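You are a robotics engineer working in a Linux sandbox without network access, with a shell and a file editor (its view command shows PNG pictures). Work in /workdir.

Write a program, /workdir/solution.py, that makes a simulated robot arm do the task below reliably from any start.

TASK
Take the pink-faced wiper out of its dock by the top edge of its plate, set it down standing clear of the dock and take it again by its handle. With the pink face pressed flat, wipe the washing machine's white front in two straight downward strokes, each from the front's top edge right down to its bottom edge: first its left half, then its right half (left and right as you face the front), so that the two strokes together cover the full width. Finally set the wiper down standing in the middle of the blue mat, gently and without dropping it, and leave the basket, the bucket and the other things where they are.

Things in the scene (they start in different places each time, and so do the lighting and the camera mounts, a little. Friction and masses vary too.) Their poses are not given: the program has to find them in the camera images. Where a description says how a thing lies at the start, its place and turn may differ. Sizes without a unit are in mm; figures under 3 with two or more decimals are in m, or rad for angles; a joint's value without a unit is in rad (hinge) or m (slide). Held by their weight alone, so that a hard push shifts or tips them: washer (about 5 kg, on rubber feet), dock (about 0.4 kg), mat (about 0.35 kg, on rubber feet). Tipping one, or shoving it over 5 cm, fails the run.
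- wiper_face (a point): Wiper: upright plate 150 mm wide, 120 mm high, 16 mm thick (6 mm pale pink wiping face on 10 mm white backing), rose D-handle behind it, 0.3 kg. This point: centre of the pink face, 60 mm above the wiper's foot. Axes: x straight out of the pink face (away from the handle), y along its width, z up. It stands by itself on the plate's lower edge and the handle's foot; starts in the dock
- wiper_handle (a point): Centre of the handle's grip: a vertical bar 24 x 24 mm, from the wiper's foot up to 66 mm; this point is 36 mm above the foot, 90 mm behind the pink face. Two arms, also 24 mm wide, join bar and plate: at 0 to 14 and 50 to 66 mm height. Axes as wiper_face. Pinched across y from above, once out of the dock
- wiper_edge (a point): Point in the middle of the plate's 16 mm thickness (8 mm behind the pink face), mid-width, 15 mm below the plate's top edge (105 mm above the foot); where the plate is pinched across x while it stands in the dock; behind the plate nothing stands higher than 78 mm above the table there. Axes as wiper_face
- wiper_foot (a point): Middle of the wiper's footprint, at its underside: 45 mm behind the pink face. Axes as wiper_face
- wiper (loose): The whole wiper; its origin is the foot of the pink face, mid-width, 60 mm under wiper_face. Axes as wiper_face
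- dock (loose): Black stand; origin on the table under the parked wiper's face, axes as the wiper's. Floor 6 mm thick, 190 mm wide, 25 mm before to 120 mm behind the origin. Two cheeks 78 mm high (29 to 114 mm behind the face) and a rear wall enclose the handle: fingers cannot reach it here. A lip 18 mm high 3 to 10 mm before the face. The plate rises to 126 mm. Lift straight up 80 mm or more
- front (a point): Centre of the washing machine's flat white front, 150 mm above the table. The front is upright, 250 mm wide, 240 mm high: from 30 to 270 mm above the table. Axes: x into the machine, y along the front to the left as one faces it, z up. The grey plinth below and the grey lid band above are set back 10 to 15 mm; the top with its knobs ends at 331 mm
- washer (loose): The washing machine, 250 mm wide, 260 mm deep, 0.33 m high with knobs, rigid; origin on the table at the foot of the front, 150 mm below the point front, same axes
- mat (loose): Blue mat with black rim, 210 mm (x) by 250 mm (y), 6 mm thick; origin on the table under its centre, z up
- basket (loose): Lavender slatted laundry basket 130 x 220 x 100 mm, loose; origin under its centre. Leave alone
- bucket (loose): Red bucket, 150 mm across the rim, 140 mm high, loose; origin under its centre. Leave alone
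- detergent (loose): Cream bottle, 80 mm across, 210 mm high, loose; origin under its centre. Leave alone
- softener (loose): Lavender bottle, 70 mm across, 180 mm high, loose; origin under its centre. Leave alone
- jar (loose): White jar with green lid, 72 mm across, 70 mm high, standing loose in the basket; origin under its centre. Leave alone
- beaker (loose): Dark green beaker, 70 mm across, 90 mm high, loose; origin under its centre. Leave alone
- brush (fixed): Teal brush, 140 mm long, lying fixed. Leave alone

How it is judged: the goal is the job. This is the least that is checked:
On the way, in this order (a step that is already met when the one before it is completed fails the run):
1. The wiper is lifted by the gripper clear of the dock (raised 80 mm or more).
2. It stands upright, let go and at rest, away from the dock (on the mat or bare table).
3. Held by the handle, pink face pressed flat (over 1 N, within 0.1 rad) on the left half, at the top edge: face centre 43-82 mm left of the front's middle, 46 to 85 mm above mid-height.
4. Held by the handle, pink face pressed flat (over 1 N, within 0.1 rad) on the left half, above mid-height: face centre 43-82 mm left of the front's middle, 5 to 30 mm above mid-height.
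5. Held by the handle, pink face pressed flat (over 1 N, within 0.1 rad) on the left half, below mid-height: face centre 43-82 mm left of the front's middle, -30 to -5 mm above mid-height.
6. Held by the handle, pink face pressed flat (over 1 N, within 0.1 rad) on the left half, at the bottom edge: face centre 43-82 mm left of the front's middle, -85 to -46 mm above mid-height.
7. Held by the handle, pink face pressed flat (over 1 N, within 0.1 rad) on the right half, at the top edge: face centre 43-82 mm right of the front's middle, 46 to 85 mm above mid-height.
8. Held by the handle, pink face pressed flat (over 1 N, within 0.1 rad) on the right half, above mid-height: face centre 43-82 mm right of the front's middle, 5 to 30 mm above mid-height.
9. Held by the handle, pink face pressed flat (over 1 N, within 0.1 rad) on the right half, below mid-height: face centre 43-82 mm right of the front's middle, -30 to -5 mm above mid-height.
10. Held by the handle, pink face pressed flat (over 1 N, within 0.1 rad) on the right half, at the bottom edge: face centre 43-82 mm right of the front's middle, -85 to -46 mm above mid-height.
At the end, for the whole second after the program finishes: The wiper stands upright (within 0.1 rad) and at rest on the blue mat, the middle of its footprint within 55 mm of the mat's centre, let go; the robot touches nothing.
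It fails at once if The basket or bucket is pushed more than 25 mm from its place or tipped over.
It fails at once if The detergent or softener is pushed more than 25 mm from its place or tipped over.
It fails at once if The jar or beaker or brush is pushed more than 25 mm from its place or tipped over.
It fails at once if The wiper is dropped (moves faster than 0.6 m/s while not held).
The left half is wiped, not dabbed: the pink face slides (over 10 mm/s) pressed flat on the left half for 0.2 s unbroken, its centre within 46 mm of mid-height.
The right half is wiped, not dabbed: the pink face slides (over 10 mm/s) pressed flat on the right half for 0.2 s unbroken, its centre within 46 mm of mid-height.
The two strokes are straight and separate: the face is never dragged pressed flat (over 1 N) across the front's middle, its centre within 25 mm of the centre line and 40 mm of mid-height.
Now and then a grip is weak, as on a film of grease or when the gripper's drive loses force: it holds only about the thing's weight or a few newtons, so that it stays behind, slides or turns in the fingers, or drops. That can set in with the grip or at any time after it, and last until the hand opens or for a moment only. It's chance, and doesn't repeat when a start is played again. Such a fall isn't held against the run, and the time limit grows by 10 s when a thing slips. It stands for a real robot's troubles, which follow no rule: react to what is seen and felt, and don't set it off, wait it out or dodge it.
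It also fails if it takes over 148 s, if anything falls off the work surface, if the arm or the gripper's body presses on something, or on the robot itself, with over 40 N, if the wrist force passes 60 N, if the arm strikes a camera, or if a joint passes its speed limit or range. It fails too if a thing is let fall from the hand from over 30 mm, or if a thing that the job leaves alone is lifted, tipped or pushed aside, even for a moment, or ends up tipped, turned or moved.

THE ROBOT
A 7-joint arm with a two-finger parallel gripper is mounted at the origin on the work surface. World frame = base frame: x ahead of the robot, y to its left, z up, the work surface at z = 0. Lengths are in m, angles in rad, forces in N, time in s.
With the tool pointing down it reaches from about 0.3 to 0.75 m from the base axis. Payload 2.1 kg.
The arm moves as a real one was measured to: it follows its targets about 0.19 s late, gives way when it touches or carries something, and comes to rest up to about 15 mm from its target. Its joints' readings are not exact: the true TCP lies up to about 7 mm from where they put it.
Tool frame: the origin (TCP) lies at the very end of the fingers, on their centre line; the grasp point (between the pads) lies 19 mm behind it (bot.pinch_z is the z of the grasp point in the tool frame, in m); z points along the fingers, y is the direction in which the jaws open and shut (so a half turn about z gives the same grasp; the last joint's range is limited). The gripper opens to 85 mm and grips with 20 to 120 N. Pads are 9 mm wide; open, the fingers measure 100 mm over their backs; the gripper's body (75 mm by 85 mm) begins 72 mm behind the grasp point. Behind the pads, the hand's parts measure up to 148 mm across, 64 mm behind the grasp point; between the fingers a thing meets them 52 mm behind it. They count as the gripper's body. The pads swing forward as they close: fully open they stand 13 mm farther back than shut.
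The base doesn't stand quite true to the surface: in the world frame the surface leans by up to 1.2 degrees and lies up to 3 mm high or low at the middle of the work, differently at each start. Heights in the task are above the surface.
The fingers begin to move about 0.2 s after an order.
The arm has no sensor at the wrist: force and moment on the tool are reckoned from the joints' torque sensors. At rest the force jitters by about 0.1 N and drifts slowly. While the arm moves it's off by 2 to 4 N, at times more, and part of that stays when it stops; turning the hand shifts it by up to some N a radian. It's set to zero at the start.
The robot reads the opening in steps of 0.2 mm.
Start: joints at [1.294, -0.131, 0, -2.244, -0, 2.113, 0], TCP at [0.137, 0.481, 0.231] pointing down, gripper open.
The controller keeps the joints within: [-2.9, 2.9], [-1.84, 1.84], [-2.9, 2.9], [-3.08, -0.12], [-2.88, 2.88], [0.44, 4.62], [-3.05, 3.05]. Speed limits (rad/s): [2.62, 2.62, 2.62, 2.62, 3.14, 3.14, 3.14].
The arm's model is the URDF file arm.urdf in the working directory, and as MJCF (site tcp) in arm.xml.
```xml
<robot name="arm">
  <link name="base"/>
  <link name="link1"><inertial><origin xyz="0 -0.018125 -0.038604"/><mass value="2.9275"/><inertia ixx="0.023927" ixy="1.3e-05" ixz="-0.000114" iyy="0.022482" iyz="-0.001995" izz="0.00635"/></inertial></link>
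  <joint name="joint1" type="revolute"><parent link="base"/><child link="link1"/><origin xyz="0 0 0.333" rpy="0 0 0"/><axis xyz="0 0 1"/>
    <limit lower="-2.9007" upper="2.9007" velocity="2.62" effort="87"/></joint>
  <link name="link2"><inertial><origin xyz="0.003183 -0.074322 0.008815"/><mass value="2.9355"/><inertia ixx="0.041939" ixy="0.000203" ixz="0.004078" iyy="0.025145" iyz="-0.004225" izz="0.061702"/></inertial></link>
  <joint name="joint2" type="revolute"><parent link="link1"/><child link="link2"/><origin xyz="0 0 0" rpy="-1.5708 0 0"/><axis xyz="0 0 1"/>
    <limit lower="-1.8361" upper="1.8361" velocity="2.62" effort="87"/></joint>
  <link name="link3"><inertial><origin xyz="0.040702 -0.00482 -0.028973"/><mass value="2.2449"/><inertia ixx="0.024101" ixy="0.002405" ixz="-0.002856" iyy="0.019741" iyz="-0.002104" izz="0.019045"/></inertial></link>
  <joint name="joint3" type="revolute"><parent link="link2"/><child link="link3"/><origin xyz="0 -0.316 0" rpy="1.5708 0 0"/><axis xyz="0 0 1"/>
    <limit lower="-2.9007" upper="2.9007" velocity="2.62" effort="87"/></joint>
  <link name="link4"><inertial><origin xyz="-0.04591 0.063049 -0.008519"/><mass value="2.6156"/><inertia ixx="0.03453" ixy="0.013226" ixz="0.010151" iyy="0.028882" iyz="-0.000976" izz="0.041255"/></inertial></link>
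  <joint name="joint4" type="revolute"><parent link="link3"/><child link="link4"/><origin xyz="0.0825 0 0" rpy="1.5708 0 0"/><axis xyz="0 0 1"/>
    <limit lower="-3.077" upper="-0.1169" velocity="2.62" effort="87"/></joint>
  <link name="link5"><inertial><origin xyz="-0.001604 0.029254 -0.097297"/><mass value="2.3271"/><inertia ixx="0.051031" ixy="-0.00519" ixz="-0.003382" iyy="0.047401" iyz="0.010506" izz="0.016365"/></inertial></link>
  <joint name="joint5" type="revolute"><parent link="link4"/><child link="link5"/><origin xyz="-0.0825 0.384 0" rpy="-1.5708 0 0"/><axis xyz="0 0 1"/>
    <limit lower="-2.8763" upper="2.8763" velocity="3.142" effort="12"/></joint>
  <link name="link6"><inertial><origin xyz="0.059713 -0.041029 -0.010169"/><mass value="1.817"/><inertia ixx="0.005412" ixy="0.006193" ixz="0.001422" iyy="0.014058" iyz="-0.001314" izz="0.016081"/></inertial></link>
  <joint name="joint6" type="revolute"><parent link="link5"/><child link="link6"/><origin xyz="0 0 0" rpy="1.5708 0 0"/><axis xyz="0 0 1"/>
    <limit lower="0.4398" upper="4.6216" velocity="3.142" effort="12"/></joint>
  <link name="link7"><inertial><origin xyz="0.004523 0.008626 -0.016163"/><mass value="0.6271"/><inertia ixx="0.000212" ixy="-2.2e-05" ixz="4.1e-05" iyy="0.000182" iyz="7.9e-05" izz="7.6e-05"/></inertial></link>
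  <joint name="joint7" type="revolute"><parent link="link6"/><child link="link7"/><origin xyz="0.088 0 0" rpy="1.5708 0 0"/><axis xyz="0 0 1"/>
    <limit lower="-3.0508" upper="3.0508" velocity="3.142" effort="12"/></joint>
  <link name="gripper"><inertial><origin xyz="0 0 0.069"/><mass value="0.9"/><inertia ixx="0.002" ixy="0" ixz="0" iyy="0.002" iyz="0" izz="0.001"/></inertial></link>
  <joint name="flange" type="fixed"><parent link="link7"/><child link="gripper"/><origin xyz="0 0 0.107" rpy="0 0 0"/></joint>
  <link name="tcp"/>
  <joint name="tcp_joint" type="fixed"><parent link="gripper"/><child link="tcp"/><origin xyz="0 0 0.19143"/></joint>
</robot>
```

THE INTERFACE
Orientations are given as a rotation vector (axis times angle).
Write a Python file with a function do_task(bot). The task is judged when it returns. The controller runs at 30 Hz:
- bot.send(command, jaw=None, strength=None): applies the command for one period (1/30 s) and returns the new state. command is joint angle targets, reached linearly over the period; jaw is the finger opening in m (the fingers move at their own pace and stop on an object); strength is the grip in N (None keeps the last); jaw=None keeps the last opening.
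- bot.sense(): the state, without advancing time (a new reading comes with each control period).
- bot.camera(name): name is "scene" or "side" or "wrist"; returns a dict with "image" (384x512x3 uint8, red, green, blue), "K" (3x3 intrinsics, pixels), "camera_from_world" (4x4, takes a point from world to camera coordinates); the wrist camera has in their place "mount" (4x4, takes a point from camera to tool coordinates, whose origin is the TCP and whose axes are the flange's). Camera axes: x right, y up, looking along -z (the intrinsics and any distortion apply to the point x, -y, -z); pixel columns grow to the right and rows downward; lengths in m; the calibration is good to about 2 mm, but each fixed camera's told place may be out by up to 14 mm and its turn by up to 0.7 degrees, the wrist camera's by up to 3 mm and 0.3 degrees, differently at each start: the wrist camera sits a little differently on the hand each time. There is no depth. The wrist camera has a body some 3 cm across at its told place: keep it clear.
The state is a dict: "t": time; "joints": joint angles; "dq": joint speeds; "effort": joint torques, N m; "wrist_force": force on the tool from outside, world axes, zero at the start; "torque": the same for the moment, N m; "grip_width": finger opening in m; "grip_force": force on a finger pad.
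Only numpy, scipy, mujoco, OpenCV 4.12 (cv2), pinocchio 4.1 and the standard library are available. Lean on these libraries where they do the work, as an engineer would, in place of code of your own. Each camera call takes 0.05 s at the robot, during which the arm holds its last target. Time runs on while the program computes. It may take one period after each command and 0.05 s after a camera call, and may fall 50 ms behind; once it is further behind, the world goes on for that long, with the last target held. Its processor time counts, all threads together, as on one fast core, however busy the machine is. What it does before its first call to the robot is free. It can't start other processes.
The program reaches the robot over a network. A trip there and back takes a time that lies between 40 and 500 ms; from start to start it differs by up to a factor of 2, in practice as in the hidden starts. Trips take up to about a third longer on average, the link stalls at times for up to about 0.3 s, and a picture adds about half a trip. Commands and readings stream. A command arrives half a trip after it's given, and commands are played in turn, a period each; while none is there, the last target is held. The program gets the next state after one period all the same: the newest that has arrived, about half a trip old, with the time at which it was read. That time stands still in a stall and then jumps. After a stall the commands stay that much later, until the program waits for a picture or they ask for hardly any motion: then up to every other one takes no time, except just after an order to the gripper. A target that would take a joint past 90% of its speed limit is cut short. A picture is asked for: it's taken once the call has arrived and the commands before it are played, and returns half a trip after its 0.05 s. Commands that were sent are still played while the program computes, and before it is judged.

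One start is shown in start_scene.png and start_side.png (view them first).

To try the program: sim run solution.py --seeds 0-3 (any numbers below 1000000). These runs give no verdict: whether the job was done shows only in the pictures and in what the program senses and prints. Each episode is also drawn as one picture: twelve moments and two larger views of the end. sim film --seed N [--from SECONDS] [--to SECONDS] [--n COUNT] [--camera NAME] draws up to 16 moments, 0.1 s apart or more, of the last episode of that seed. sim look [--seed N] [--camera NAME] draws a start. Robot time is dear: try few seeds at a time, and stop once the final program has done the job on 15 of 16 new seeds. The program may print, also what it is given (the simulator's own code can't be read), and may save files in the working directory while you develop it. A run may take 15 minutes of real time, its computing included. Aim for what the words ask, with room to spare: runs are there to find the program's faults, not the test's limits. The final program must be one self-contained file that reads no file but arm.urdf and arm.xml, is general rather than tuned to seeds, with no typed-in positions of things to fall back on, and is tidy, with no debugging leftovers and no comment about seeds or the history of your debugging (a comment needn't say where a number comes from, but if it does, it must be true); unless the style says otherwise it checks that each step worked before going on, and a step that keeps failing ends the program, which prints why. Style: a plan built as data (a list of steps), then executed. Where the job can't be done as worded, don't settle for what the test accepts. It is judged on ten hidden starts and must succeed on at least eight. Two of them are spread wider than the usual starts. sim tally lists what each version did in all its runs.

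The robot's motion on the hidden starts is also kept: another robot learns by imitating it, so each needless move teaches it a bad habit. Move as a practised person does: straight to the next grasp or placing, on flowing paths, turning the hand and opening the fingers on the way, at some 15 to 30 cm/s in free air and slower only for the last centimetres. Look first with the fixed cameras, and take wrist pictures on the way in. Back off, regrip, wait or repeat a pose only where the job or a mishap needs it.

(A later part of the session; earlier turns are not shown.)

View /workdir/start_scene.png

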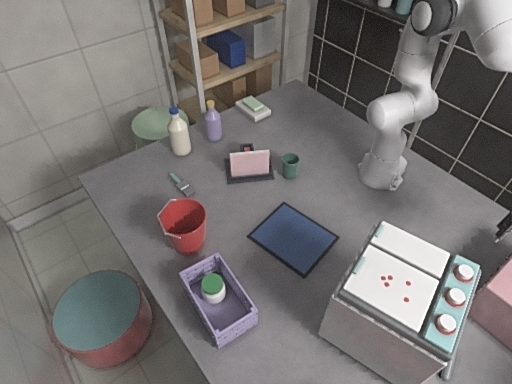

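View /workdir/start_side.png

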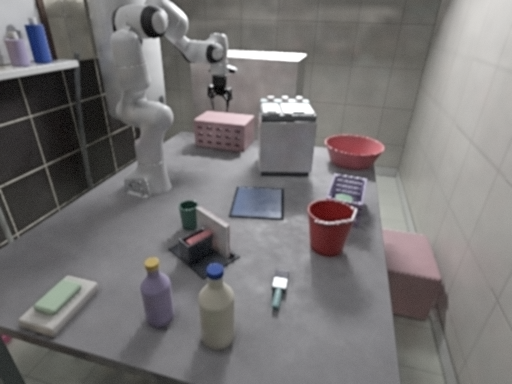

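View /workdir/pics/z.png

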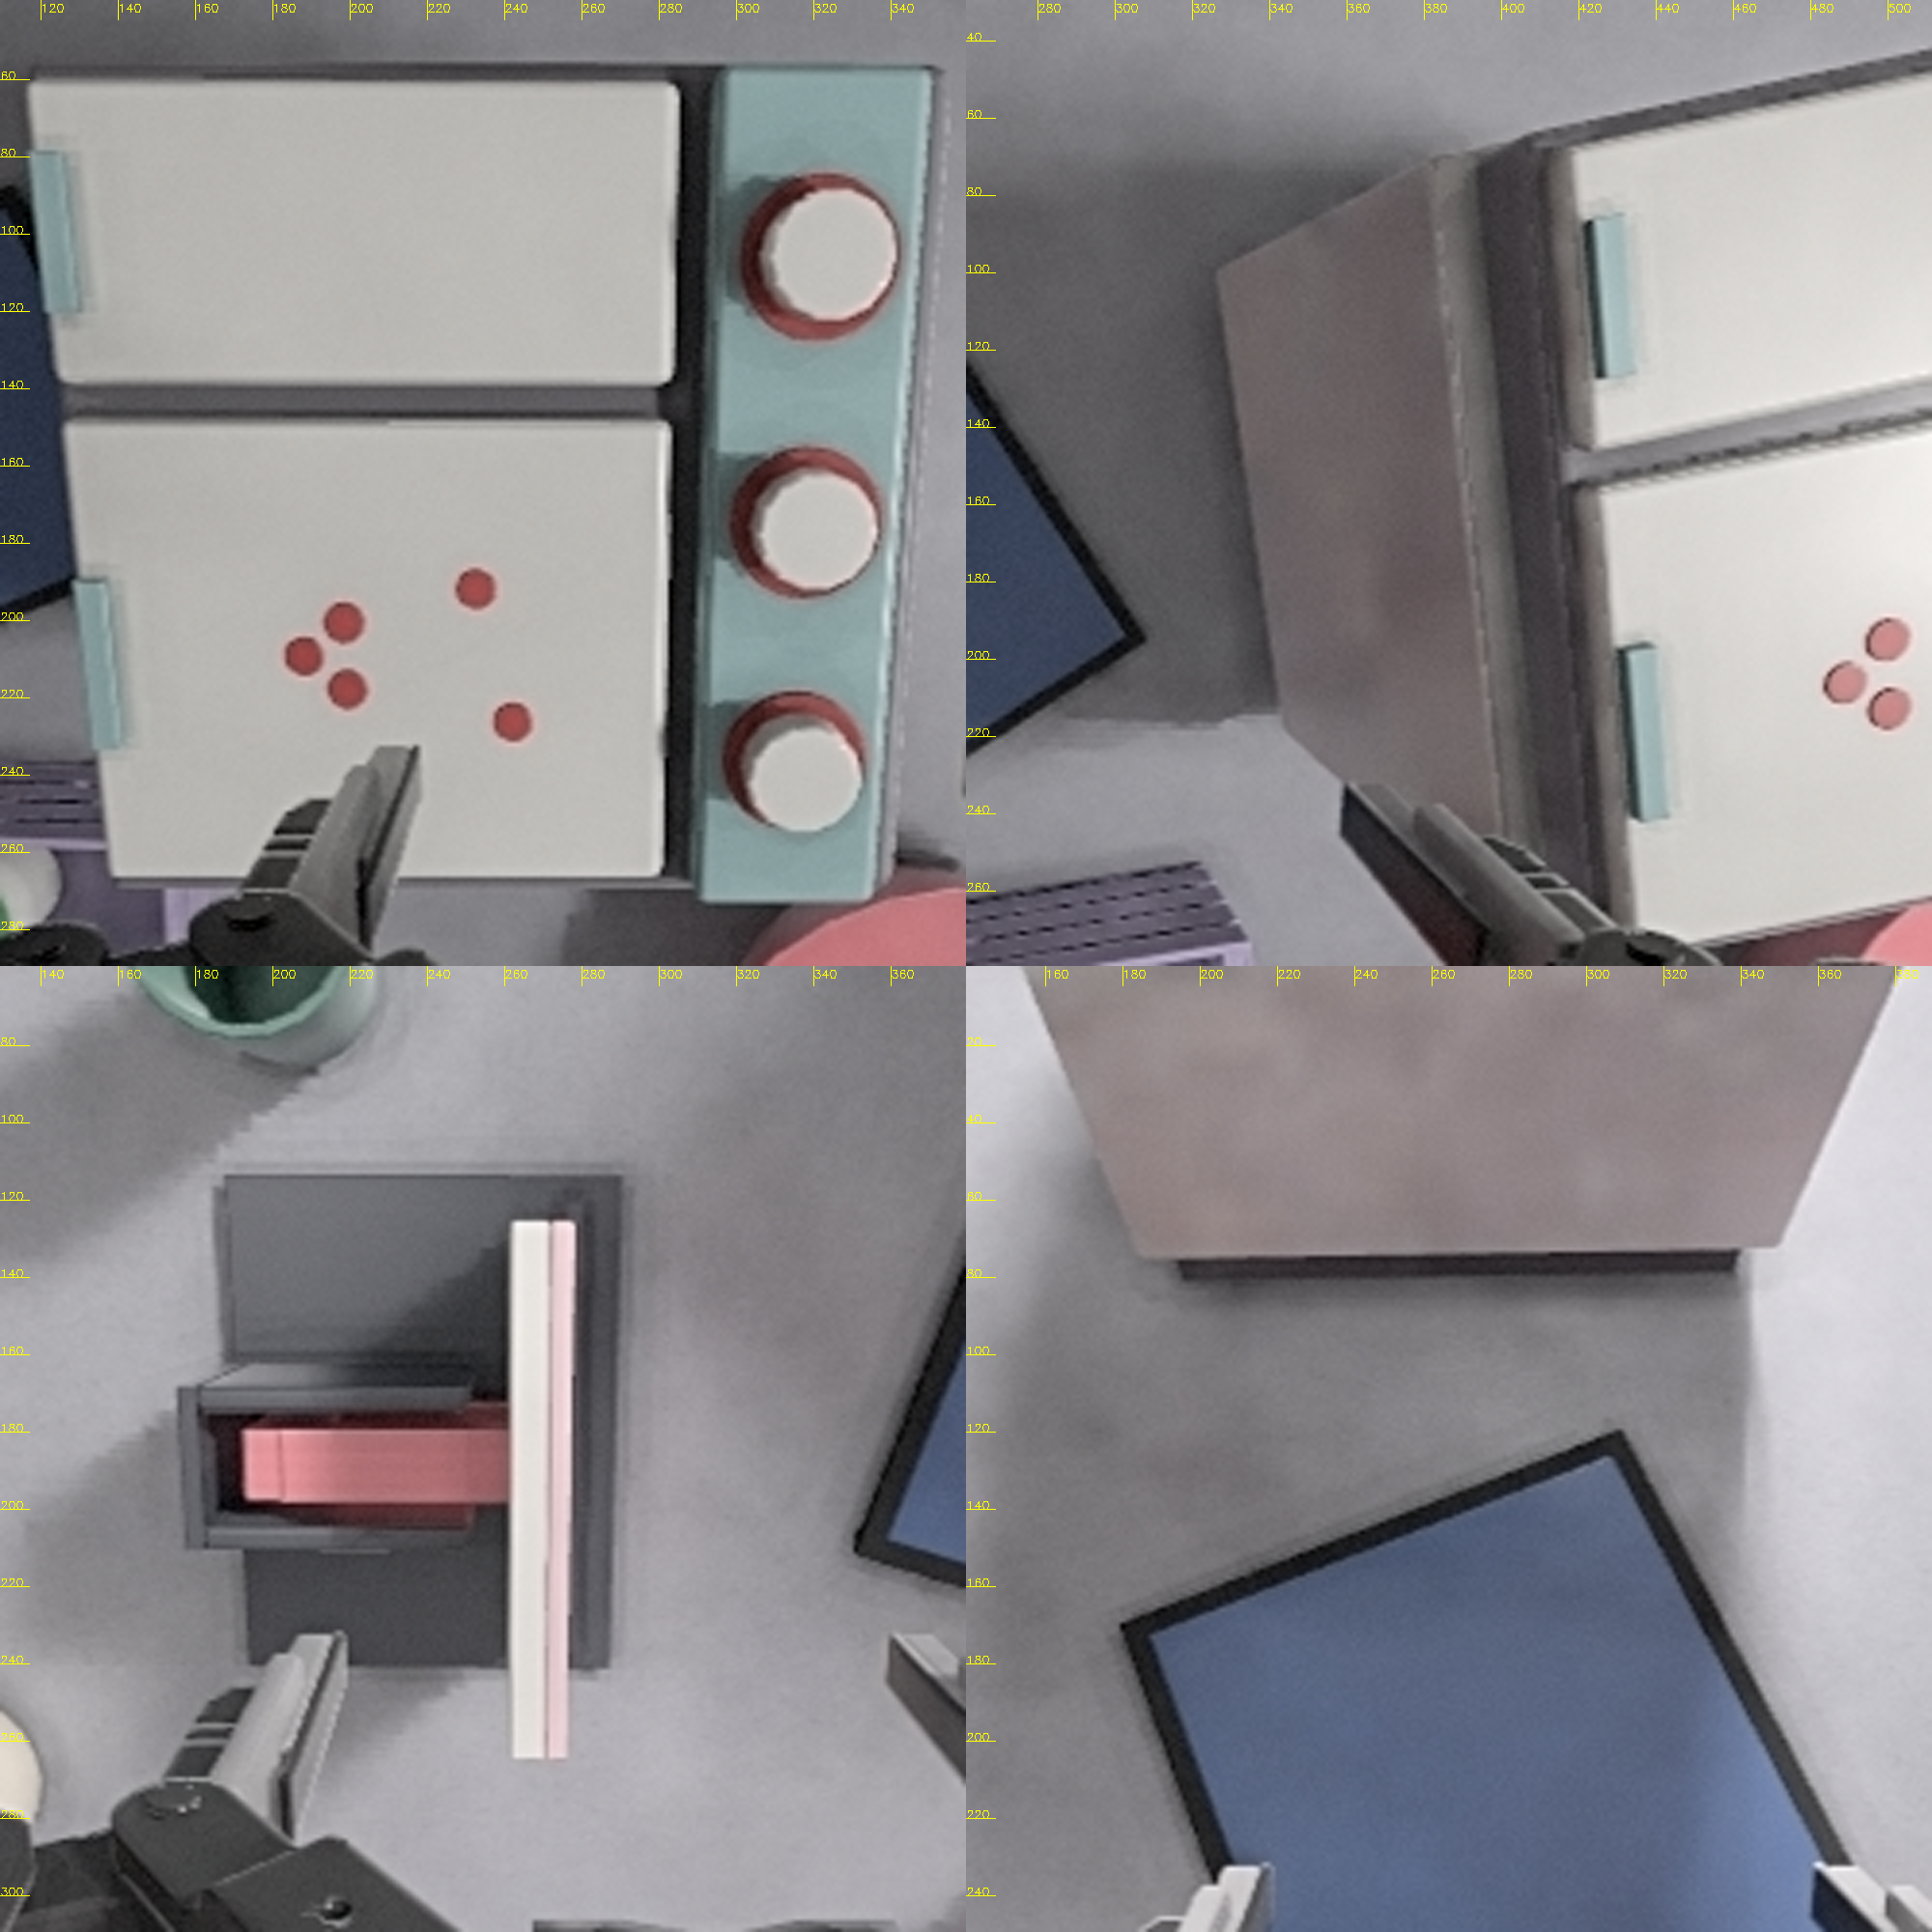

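```bash
cd /workdir; cat > dev/t2.py <<'E'
import sys; sys.path.insert(0,'dev')
from t1 import *
PAL={BLACK:(0,0,0),WHITE:(255,255,255),PINK:(255,150,255),ROSE:(0,140,255),RED:(0,0,255),BLUE:(255,0,0),TEAL:(255,255,0),GREEN:(0,160,0),LILAC:(160,0,110),CREAM:(0,230,230)}
def lab(v):
    im=np.full(v.rgb.shape,110.)
    for k,c in PAL.items():
        a=v.likeness(k)[...,None]; im=im*(1-a)+a*np.array(c)
    return im.astype(np.uint8)
if __name__=='__main__':
  rows=[]
  for n in('scene','side'):
    ims=[lab(View(pickle.load(open(f'data/s{s}.pkl','rb'))[n])) for s in (0,1,2,4,6,9,10,11)]
    rows+=[np.hstack(ims[:4]),np.hstack(ims[4:])]
  log,pics=pickle.load(open('data/ex1.pkl','rb'))
  rows.append(np.hstack([lab(View(pics[i][1],np.eye(4))) for i in (2,3,4,5)]))
  cv2.imwrite('pics/z.png',np.vstack(rows))
E
python3 dev/t2.py
```

View /workdir/pics/z.png

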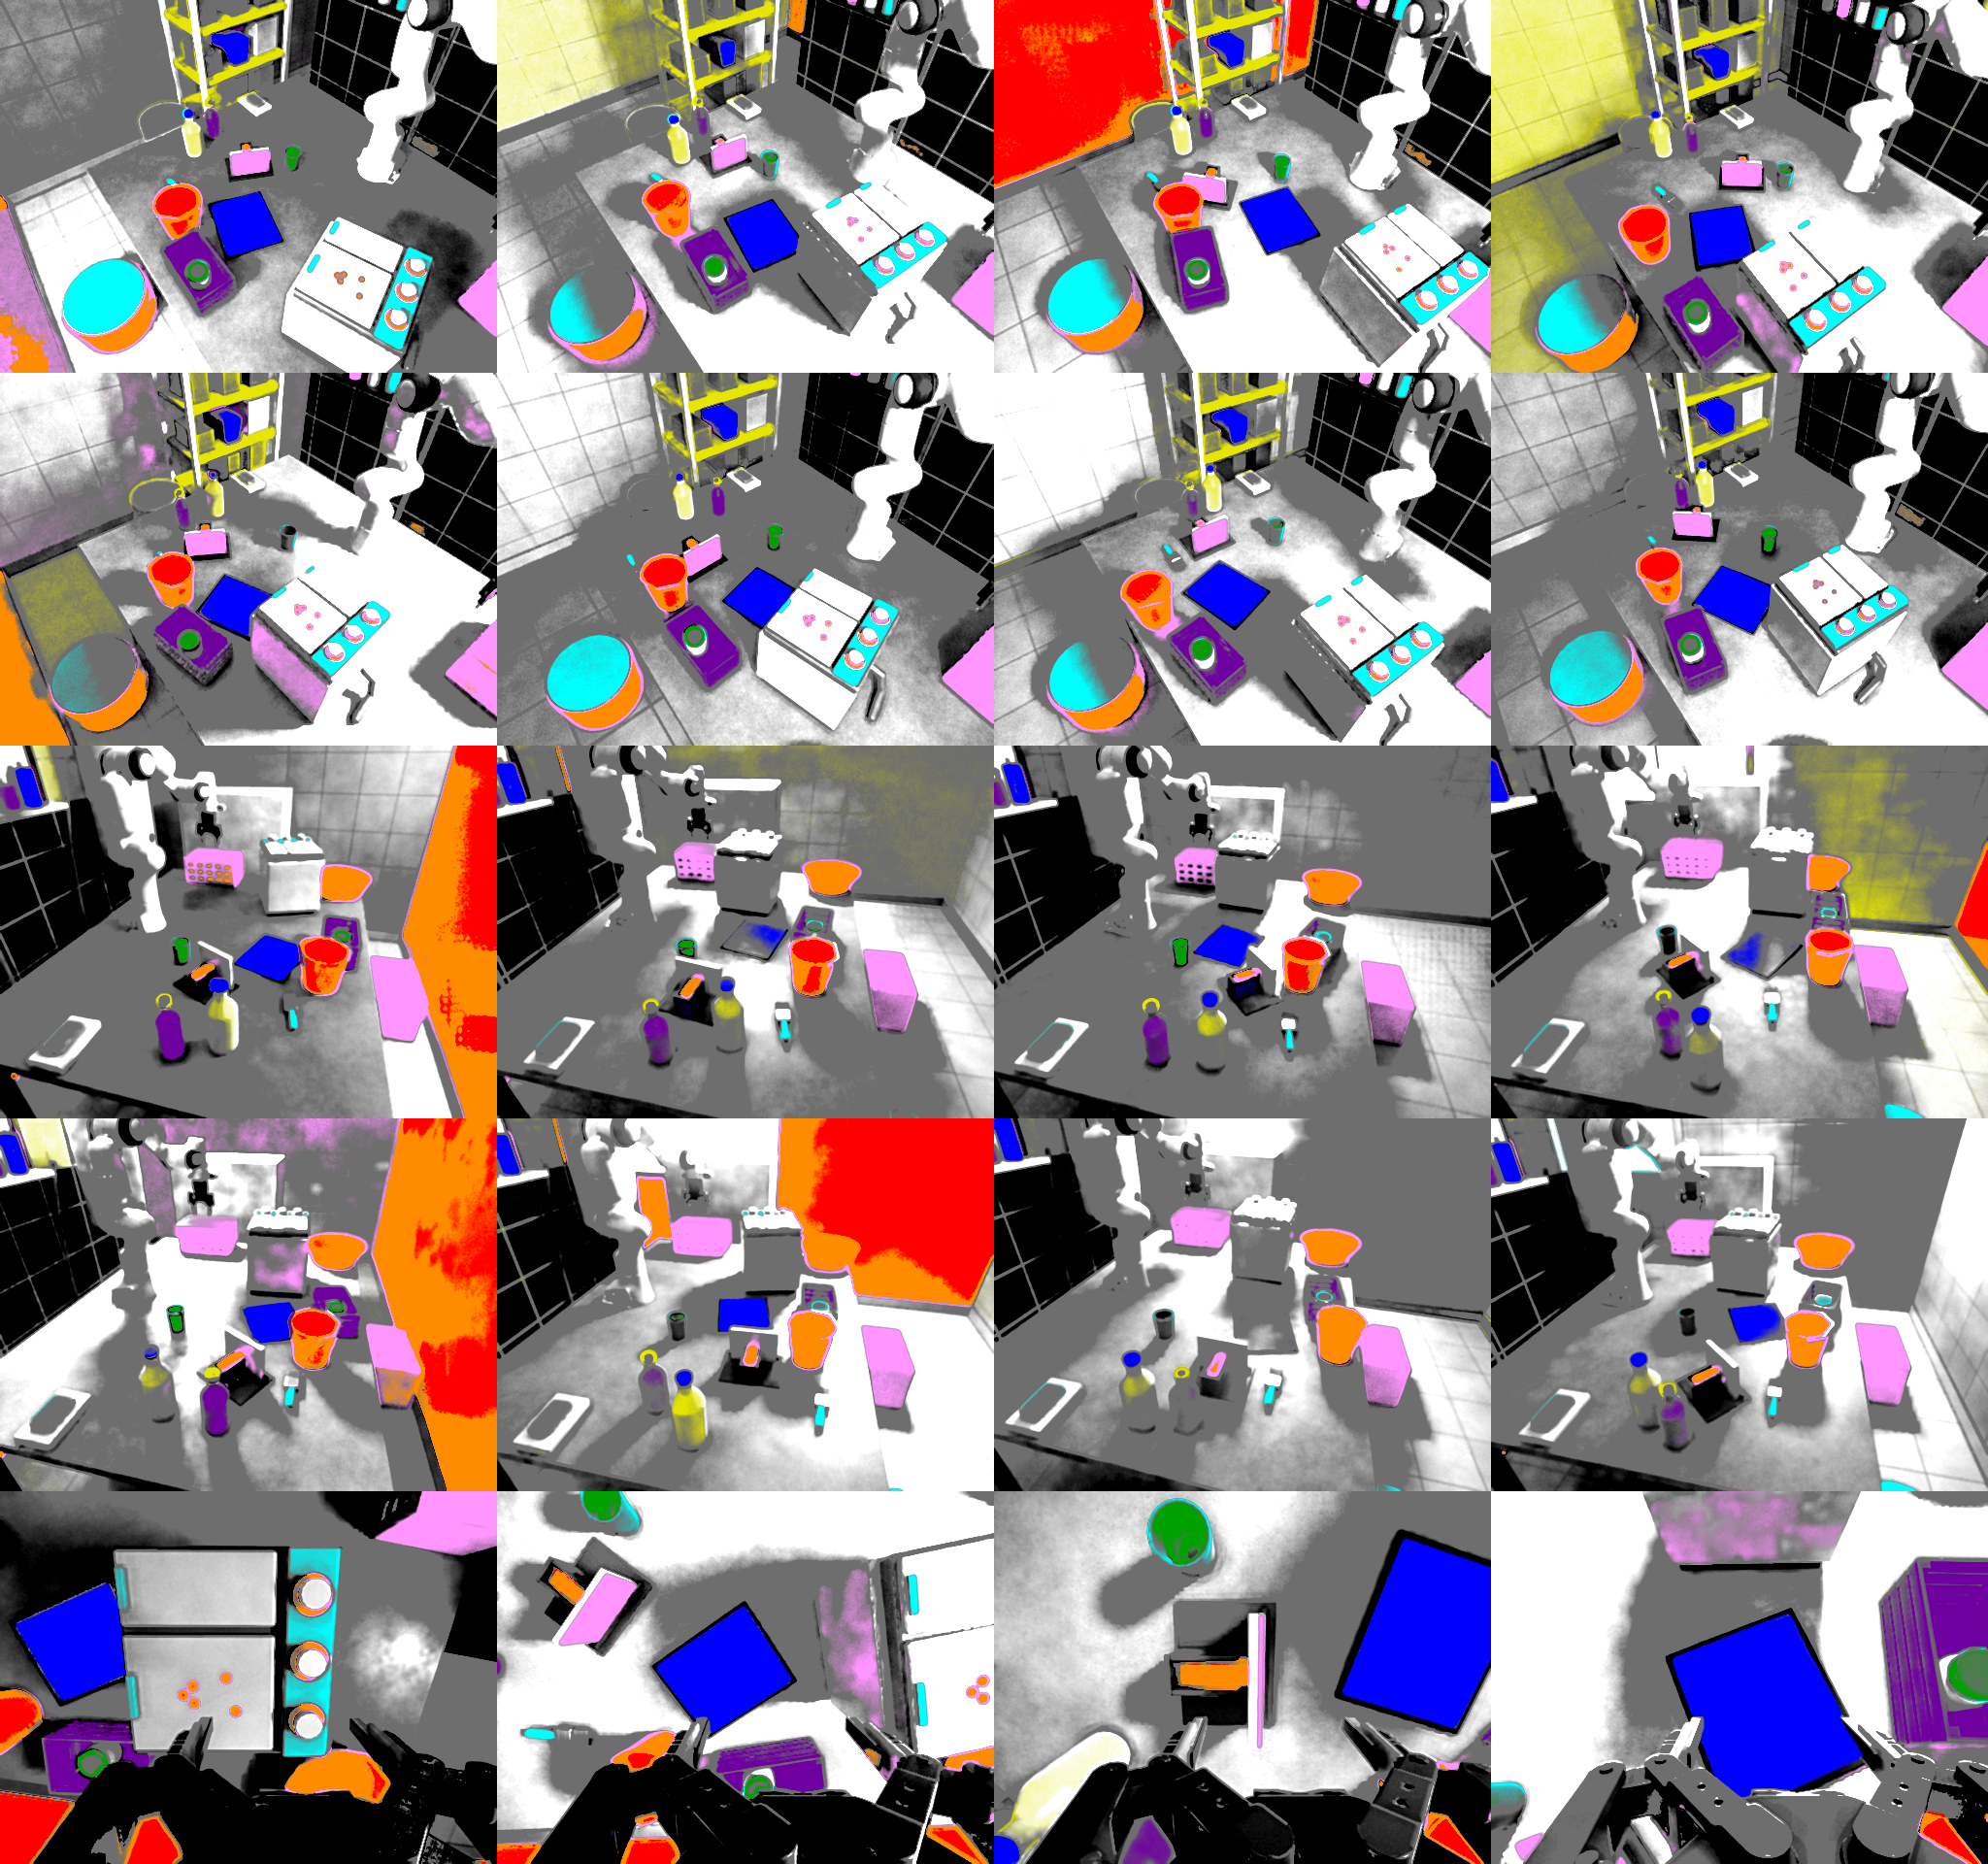

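```bash
cd /workdir; python3 - <<'E'
import re
s=open('dev/p1_vision.py').read()
s=s.replace('''        edges, skin = [], []
''','''        edges, skin, halo = [], [], []
''')
s=s.replace('''                skin += [(*p, paint) for p in itertools.product(*across)]
''','''                skin += [(*p, paint) for p in itertools.product(*across)]
                around = [ticks[i] if i == k else (lo[i] - 0.014, hi[i] + 0.014) for i in range(3)]
                halo += [(*p, paint) for p in itertools.product(*around)]
''')
s=s.replace('''        edges, skin = np.array(edges), np.array(skin)
        self.edge, self.tangent = edges[:, :3], edges[:, 3:]
        self.skin, self.skin_paint = skin[:, :3], skin[:, 3].astype(int)
''','''        self.edge, self.tangent = np.hsplit(np.array(edges), 2)
        self.skin, self.halo = thinned(skin, 150, BLACK), thinned(halo, 70, ROSE)
''')
s=s.replace('''class Body:''','''def thinned(samples, count, also):
    """Up to count (x, y, z, paint) samples of each paint that tells a thing by its colour."""
    samples = np.random.default_rng(0).permutation(samples)
    telling = [also] + list(range(PINK, HAND))
    return np.vstack([samples[samples[:, 3] == paint][:count] for paint in set(telling)])


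class Body:''')
s=s.replace("thinned(skin, 150, BLACK), thinned(halo, 70, ROSE)","thinned(skin, 150), thinned(halo, 70)").replace("def thinned(samples, count, also)","def thinned(samples, count)").replace('''    telling = [also] + list(range(PINK, HAND))
''','').replace("for paint in set(telling)","for paint in range(PINK, HAND)")
a=s.index('def cast(');b=s.index('def unhidden')
s=s[:a]+'''def cast(rays, placed):
    """Depth, paint and face number of what rays first meet among bodies in the camera frame."""
    n = len(rays)
    depth, paint, face = np.full(n, 9.0), np.full(n, TABLE), np.zeros(n, int)
    for body, T in placed.items():
        origin = -T[:3, 3] @ T[:3, :3]
        slope = 1 / (T[:3, :3].T @ rays.T + 1e-12)[:, None]
        a, b = (body.lo - origin).T[..., None] * slope, (body.hi - origin).T[..., None] * slope
        enters = np.minimum(a, b)
        near = enters.max(0)
        near[(near >= np.maximum(a, b).min(0)) | (near < 0)] = 9
        hit = np.flatnonzero(near.min(0) < depth)
        box = near[:, hit].argmin(0)
        depth[hit], paint[hit] = near[box, hit], body.paint[box]
        face[hit] = enters[:, box, hit].argmax(0)
    return depth, paint, face


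'''+s[b:]
s=s.replace("(norm(face_a - face_b) > 0.5)","(face_a != face_b)")
a=s.index('def colour_search(');b=s.index('def blobs')
s=s[:a]+'''def colour_search(cameras, body, starts, half, steps=2):
    """For each start pose, the score (up to 1) and pose of its best level shift.

    A pose scores where the body covers its own paints and leaves none of them around it.
    cameras are (view, camera pose) pairs."""
    ticks = spread(half, half / steps)
    shifts = np.array([(x, y, 0) for x in ticks for y in ticks])
    samples = np.vstack([body.skin, body.halo])
    on_body, paints = np.arange(len(samples)) < len(body.skin), samples[:, 3].astype(int)
    results = []
    for start in starts:
        total, weight = np.zeros(len(shifts)), 0.0
        for view, camera in cameras:
            T = inverse(camera) @ start
            local = apply(T, samples[:, :3])
            pixels = view.project(local)
            depth, met, _ = cast(view.rays(pixels), {body: T})
            seen = np.where(on_body, depth > local[:, 2] - 0.0007, met == TABLE)
            seen &= view.contains(pixels, 2) & (local[:, 2] > 0.03)
            moved = (shifts @ camera[:3, :3])[:, None]
            for paint in np.unique(paints[seen & on_body]):
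                mine = seen & (paints == paint)
                inside = on_body[mine]
                value = sample(view.likeness(paint), view.project(moved + local[mine]))
                share = np.sqrt(inside.sum())
                total += share * (value @ np.where(inside, 1 / inside.sum(),
                                                   -1 / max((~inside).sum(), 1)))
                weight += share
        total /= max(weight, 6)
        k = np.argmax(total - 0.2 * norm(shifts))
        results.append((total[k], nudged(start, shifts[k])))
    return sorted(results, key=lambda result: -result[0])


def colour_fit(cameras, body, T, half, swing):
    """Coarse to fine colour search within half (m) and swing (rad) of T."""
    while True:
        starts = [nudged(T, turn=a * Z) for a in ((0, -swing, swing) if swing else (0,))]
        score, T = colour_search(cameras, body, starts, half, 3)[0]
        if half < 0.012:
            return score, T
        half, swing = half / 2.5, swing / 2.5


'''+s[b:]
s=s.replace("[np.argsort(-area[near])][:4]","[np.argsort(-area[near])][:3]")
s=s.replace('''class Failure(''','''def rigid_fit(cameras, parts, T, sigma, reaches, others=None):
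    """Edge fit of parts (bodies posed in T's frame); sigma is the prior in T's own axes.

    Returns the pose and the share of edges that agree."""
    def sight(x):
        moved = T @ pose(x[:3], x[3:])
        things = {**(others or {}), **{body: moved @ P for body, P in parts.items()}}
        return [(view, {body: inverse(camera) @ P for body, P in things.items()})
                for view, camera in cameras]

    zero = np.zeros(6)
    x, _, quality = edge_fit(sight, parts, zero, np.diag(np.power(sigma, -2.0)), zero, reaches)
    return T @ pose(x[:3], x[3:]), np.mean(list(quality.values()))


def best_match(cameras, parts, starts, rivals):
    """Colour search from the starts; the edges decide among the best distinct results.

    The first part leads the colour search. Returns edge agreement, colour score and pose."""
    body, seat = next(iter(parts.items()))
    kept = []
    for score, T in colour_search(cameras, body, [T @ seat for T in starts], 0.03):
        gaps = [difference(T, other) for _, other in kept]
        if all(norm(gap[:3]) > 0.1 or norm(gap[3:]) > 0.7 for gap in gaps):
            kept.append((score, T))
    results = [(0, 0, None)]
    for _, T in [result for result in kept[:rivals] if result[0] > 0.6 * kept[0][0]]:
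        score, T = colour_fit(cameras, body, T, 0.02, 0.13)
        fits = [rigid_fit([camera], parts, T @ inverse(seat), np.repeat([0.02, 0.1], 3), (5, 3))
                for camera in cameras]
        results.append((np.mean([quality for _, quality in fits]), score, T @ inverse(seat)))
    return max(results, key=lambda result: result[0] + 0.5 * result[1])


def around_patches(cameras, paint, anchor, period):
    """Upright poses, at all headings, that put the anchor point on a patch of the paint."""
    spots = blobs(*cameras[0], paint, anchor[2])
    if not len(spots):
        spots = blobs(*cameras[1], paint, anchor[2])
    return [pose(spot, a * Z) @ pose(-np.array(anchor))
            for spot in spots for a in np.arange(0, period - 0.01, np.pi / 9)]


class Failure(''')
a=s.index('        for body, parts, paint, anchor, period in (');b=s.index("            self.x[self.SLOT[body]:][:3]")
s=s[:a]+'''        for body, parts, paint, anchor, period in (
                (WASHER, {}, TEAL, [0.230, 0, 0.314], 2 * np.pi),
                (MAT, {}, BLUE, [0, 0, MAT_TOP], np.pi),
                (DOCK, {WIPER: DOCK_SEAT}, PINK, [0, 0, 0.070], 2 * np.pi)):
            starts = around_patches(cameras, paint, anchor, period)
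            quality, sc, T = best_match(cameras, {**parts, body: np.eye(4)}, starts, 3)
            print(round(quality,2),round(sc,2),end=' | ')
            if quality < 0.25:
                raise Failure("the washer, the mat and the docked wiper are not all in sight")
'''+s[b:]
a=s.index('    @staticmethod\n    def find(');b=s.index('    def find_clutter')
s=s[:a]+s[b:]
a=s.index('        clutter = {}');b=s.index('        return clutter')
s=s[:a]+'''        clutter = {}
        for body in (BASKET, BUCKET, BEAKER, SOFTENER, DETERGENT):
            period = 0.1 if body.round else np.pi
            starts = around_patches(cameras, body.paint[0], body.hi[0] * Z / 2, period)
            for score, T in colour_search(cameras, body, starts, 0.03)[:1]:
                if score > 0.1:
                    clutter[body] = colour_fit(cameras, body, T, 0.01, 0 if body.round else 0.12)[1]
'''+s[b:]
a=s.index('                BLACK: ((-.12');b=s.index('            self.maps[paint] = (')
s=s[:a]+'''                PINK: ((.04, .135), (-.018, .045), (.5, 9)),
                ROSE: ((.11, .42), (-.04, .07), (.3, 9)),
                RED: ((.18, 2), (-.15, .15), (0, 9)),
                BLUE: ((-.25, -.025), (.04, .3), (.25, 9)),
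                TEAL: ((-.2, -.035), (-.03, .03), (.95, 9)),
                GREEN: ((-.7, -.06), (-.09, -.005), (.15, 1.05)),
                LILAC: ((.012, .2), (.055, .3), (.3, 9)),
                CREAM: ((-.005, .09), (-.16, -.03), (.9, 9))}[paint]
'''+s[b:]
s=s.replace('''        self.maps = {}
''','''        self.maps = {}
''')
s=s.replace('''(TEAL, 203, 257, -118, 118, 296, 314)],''','''(TEAL, 203, 257, -118, 118, 296, 314)],''')
open('dev/p1_vision.py','w').write(s)
E
OPENBLAS_NUM_THREADS=1 python3 dev/t1.py
```

View /workdir/pics/z2.png

```text
0.62 0.31 | 0.89 0.95 | 0.75 0.53 | 0 1.23 [-0.001  0.003  0.014  0.625  0.22   1.928  0.589 -0.118  2.826  0.427 -0.298  1.098] [ 1.332  0.587  8.056 -4.87   3.49  -1.584  0.205  0.434  0.679  1.788 -4.082  1.416] [0.637 0.807 0.863 0.675] 5
0.57 0.31 | 0.93 0.79 | 0.66 0.58 | 1 1.44 [ 0.001  0.024  0.004  0.422  0.157  1.462  0.524 -0.027 -0.22   0.409 -0.375  1.422] [-1.182  0.683 -8.379 -1.47  -3.492  0.125 -0.328 -1.191 -1.212 -2.03  -0.567 -0.208] [0.596 0.921 0.721 0.607] 5
0.56 0.32 | 0.89 0.99 | 0.6 0.47 | 2 1.40 [-0.     0.023 -0.012  0.397  0.261  1.504  0.433 -0.039 -0.219  0.605 -0.262  0.775] [ 5.486 -0.9    4.565 -5.564 -0.333  4.378 -6.026  1.414 -1.997 -4.516  3.758  5.406] [0.571 0.91  0.721 0.611] 5
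0.73 0.3 | 0.92 0.83 | 0.73 0.61 | 3 1.38 [-0.001  0.005 -0.016  0.519  0.152  1.75   0.571 -0.053  0.564  0.435 -0.275  0.866] [ 2.849  3.393  3.249 -2.042  3.565 -1.616 -2.895 -3.827  4.218  4.668  1.97   5.535] [0.71  0.838 0.832 0.677] 5
0.6 0.32 | 0.84 0.75 | 0.59 0.53 | 4 1.42 [ 0.     0.011  0.001  0.619  0.142  1.498  0.598 -0.133  2.667  0.371 -0.296  0.861] [ 1.284 -0.313 -1.927 -2.542  0.248 -1.65  -1.684  0.364 -0.734 -0.197 -1.697  4.179] [0.58  0.669 0.401 0.483] 5
0.63 0.24 | 0.91 0.9 | 0.77 0.48 | 5 1.36 [ 0.     0.016 -0.005  0.478  0.271  1.599  0.484  0.046  0.399  0.565 -0.408  0.76 ] [-1.939  1.521 -0.999  1.645  1.102 -0.687  2.092 -1.703 -2.065 -7.085 -0.308 -3.005] [0.603 0.87  0.918 0.658] 5
0.65 0.33 | 0.71 0.81 | 0.62 0.53 | 6 1.23 [ 0.     0.016 -0.001  0.583  0.109  1.642  0.605 -0.074  0.425  0.558 -0.359  1.033] [-0.475  4.222 -1.225 -1.241  0.582 -5.194  0.571 -5.376 -0.914 -2.613 -1.219  3.208] [0.587 0.665 0.694 0.561] 5
0.61 0.32 | 0.78 0.84 | 0.68 0.58 | 7 1.17 [ 0.     0.016 -0.012  0.565  0.144  1.573  0.425 -0.099  2.767  0.459 -0.379  1.521] [ 1.308  1.572  1.41  -1.712 -0.628  6.088 -2.415 -1.165 -2.661 -5.175  4.153 -3.453] [0.611 0.798 0.694 0.613] 5
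0.4 0.22 | 0.87 0.69 | 0.67 0.45 | 8 1.10 [ 0.     0.    -0.004  0.472  0.147  1.851  0.525 -0.059  0.068  0.546 -0.326  1.069] [-1.65   0.249 -1.677  0.06   4.078 -0.345  2.425 -0.15   0.871  1.892 -3.79  -3.377] [0.435 0.858 0.752 0.593] 5
0.72 0.3 | 0.7 0.86 | 0.6 0.69 | 9 1.05 [-0.001  0.006  0.011  0.571  0.143  1.84   0.479 -0.023  0.254  0.571 -0.288  1.619] [ 0.66   2.09   4.207 -2.239  2.96  -0.966 -0.541 -2.035  1.291  0.749 -3.753  1.275] [0.707 0.84  0.542 0.707] 5
0.55 0.32 | 0.91 0.6 | 0.62 0.5 | 10 1.21 [ 0.     0.024  0.009  0.519  0.192  1.525  0.61  -0.155  0.276  0.527 -0.386  1.534] [-0.396  3.048 -0.077 -1.856 -2.318  4.375  0.05  -2.949 -2.876 -6.261 -0.22  -5.593] [0.547 0.897 0.677 0.569] 5
0.62 0.35 | 0.84 0.94 | 0.63 0.48 | 11 1.36 [ 0.     0.    -0.008  0.458  0.092  1.471  0.578 -0.094  0.419  0.533 -0.449  0.849] [ 1.209  2.768 -1.024 -0.044  1.23   1.447 -1.413 -3.152 -3.358 -2.658 -0.776  0.132] [0.59  0.879 0.89  0.59 ] 5
```

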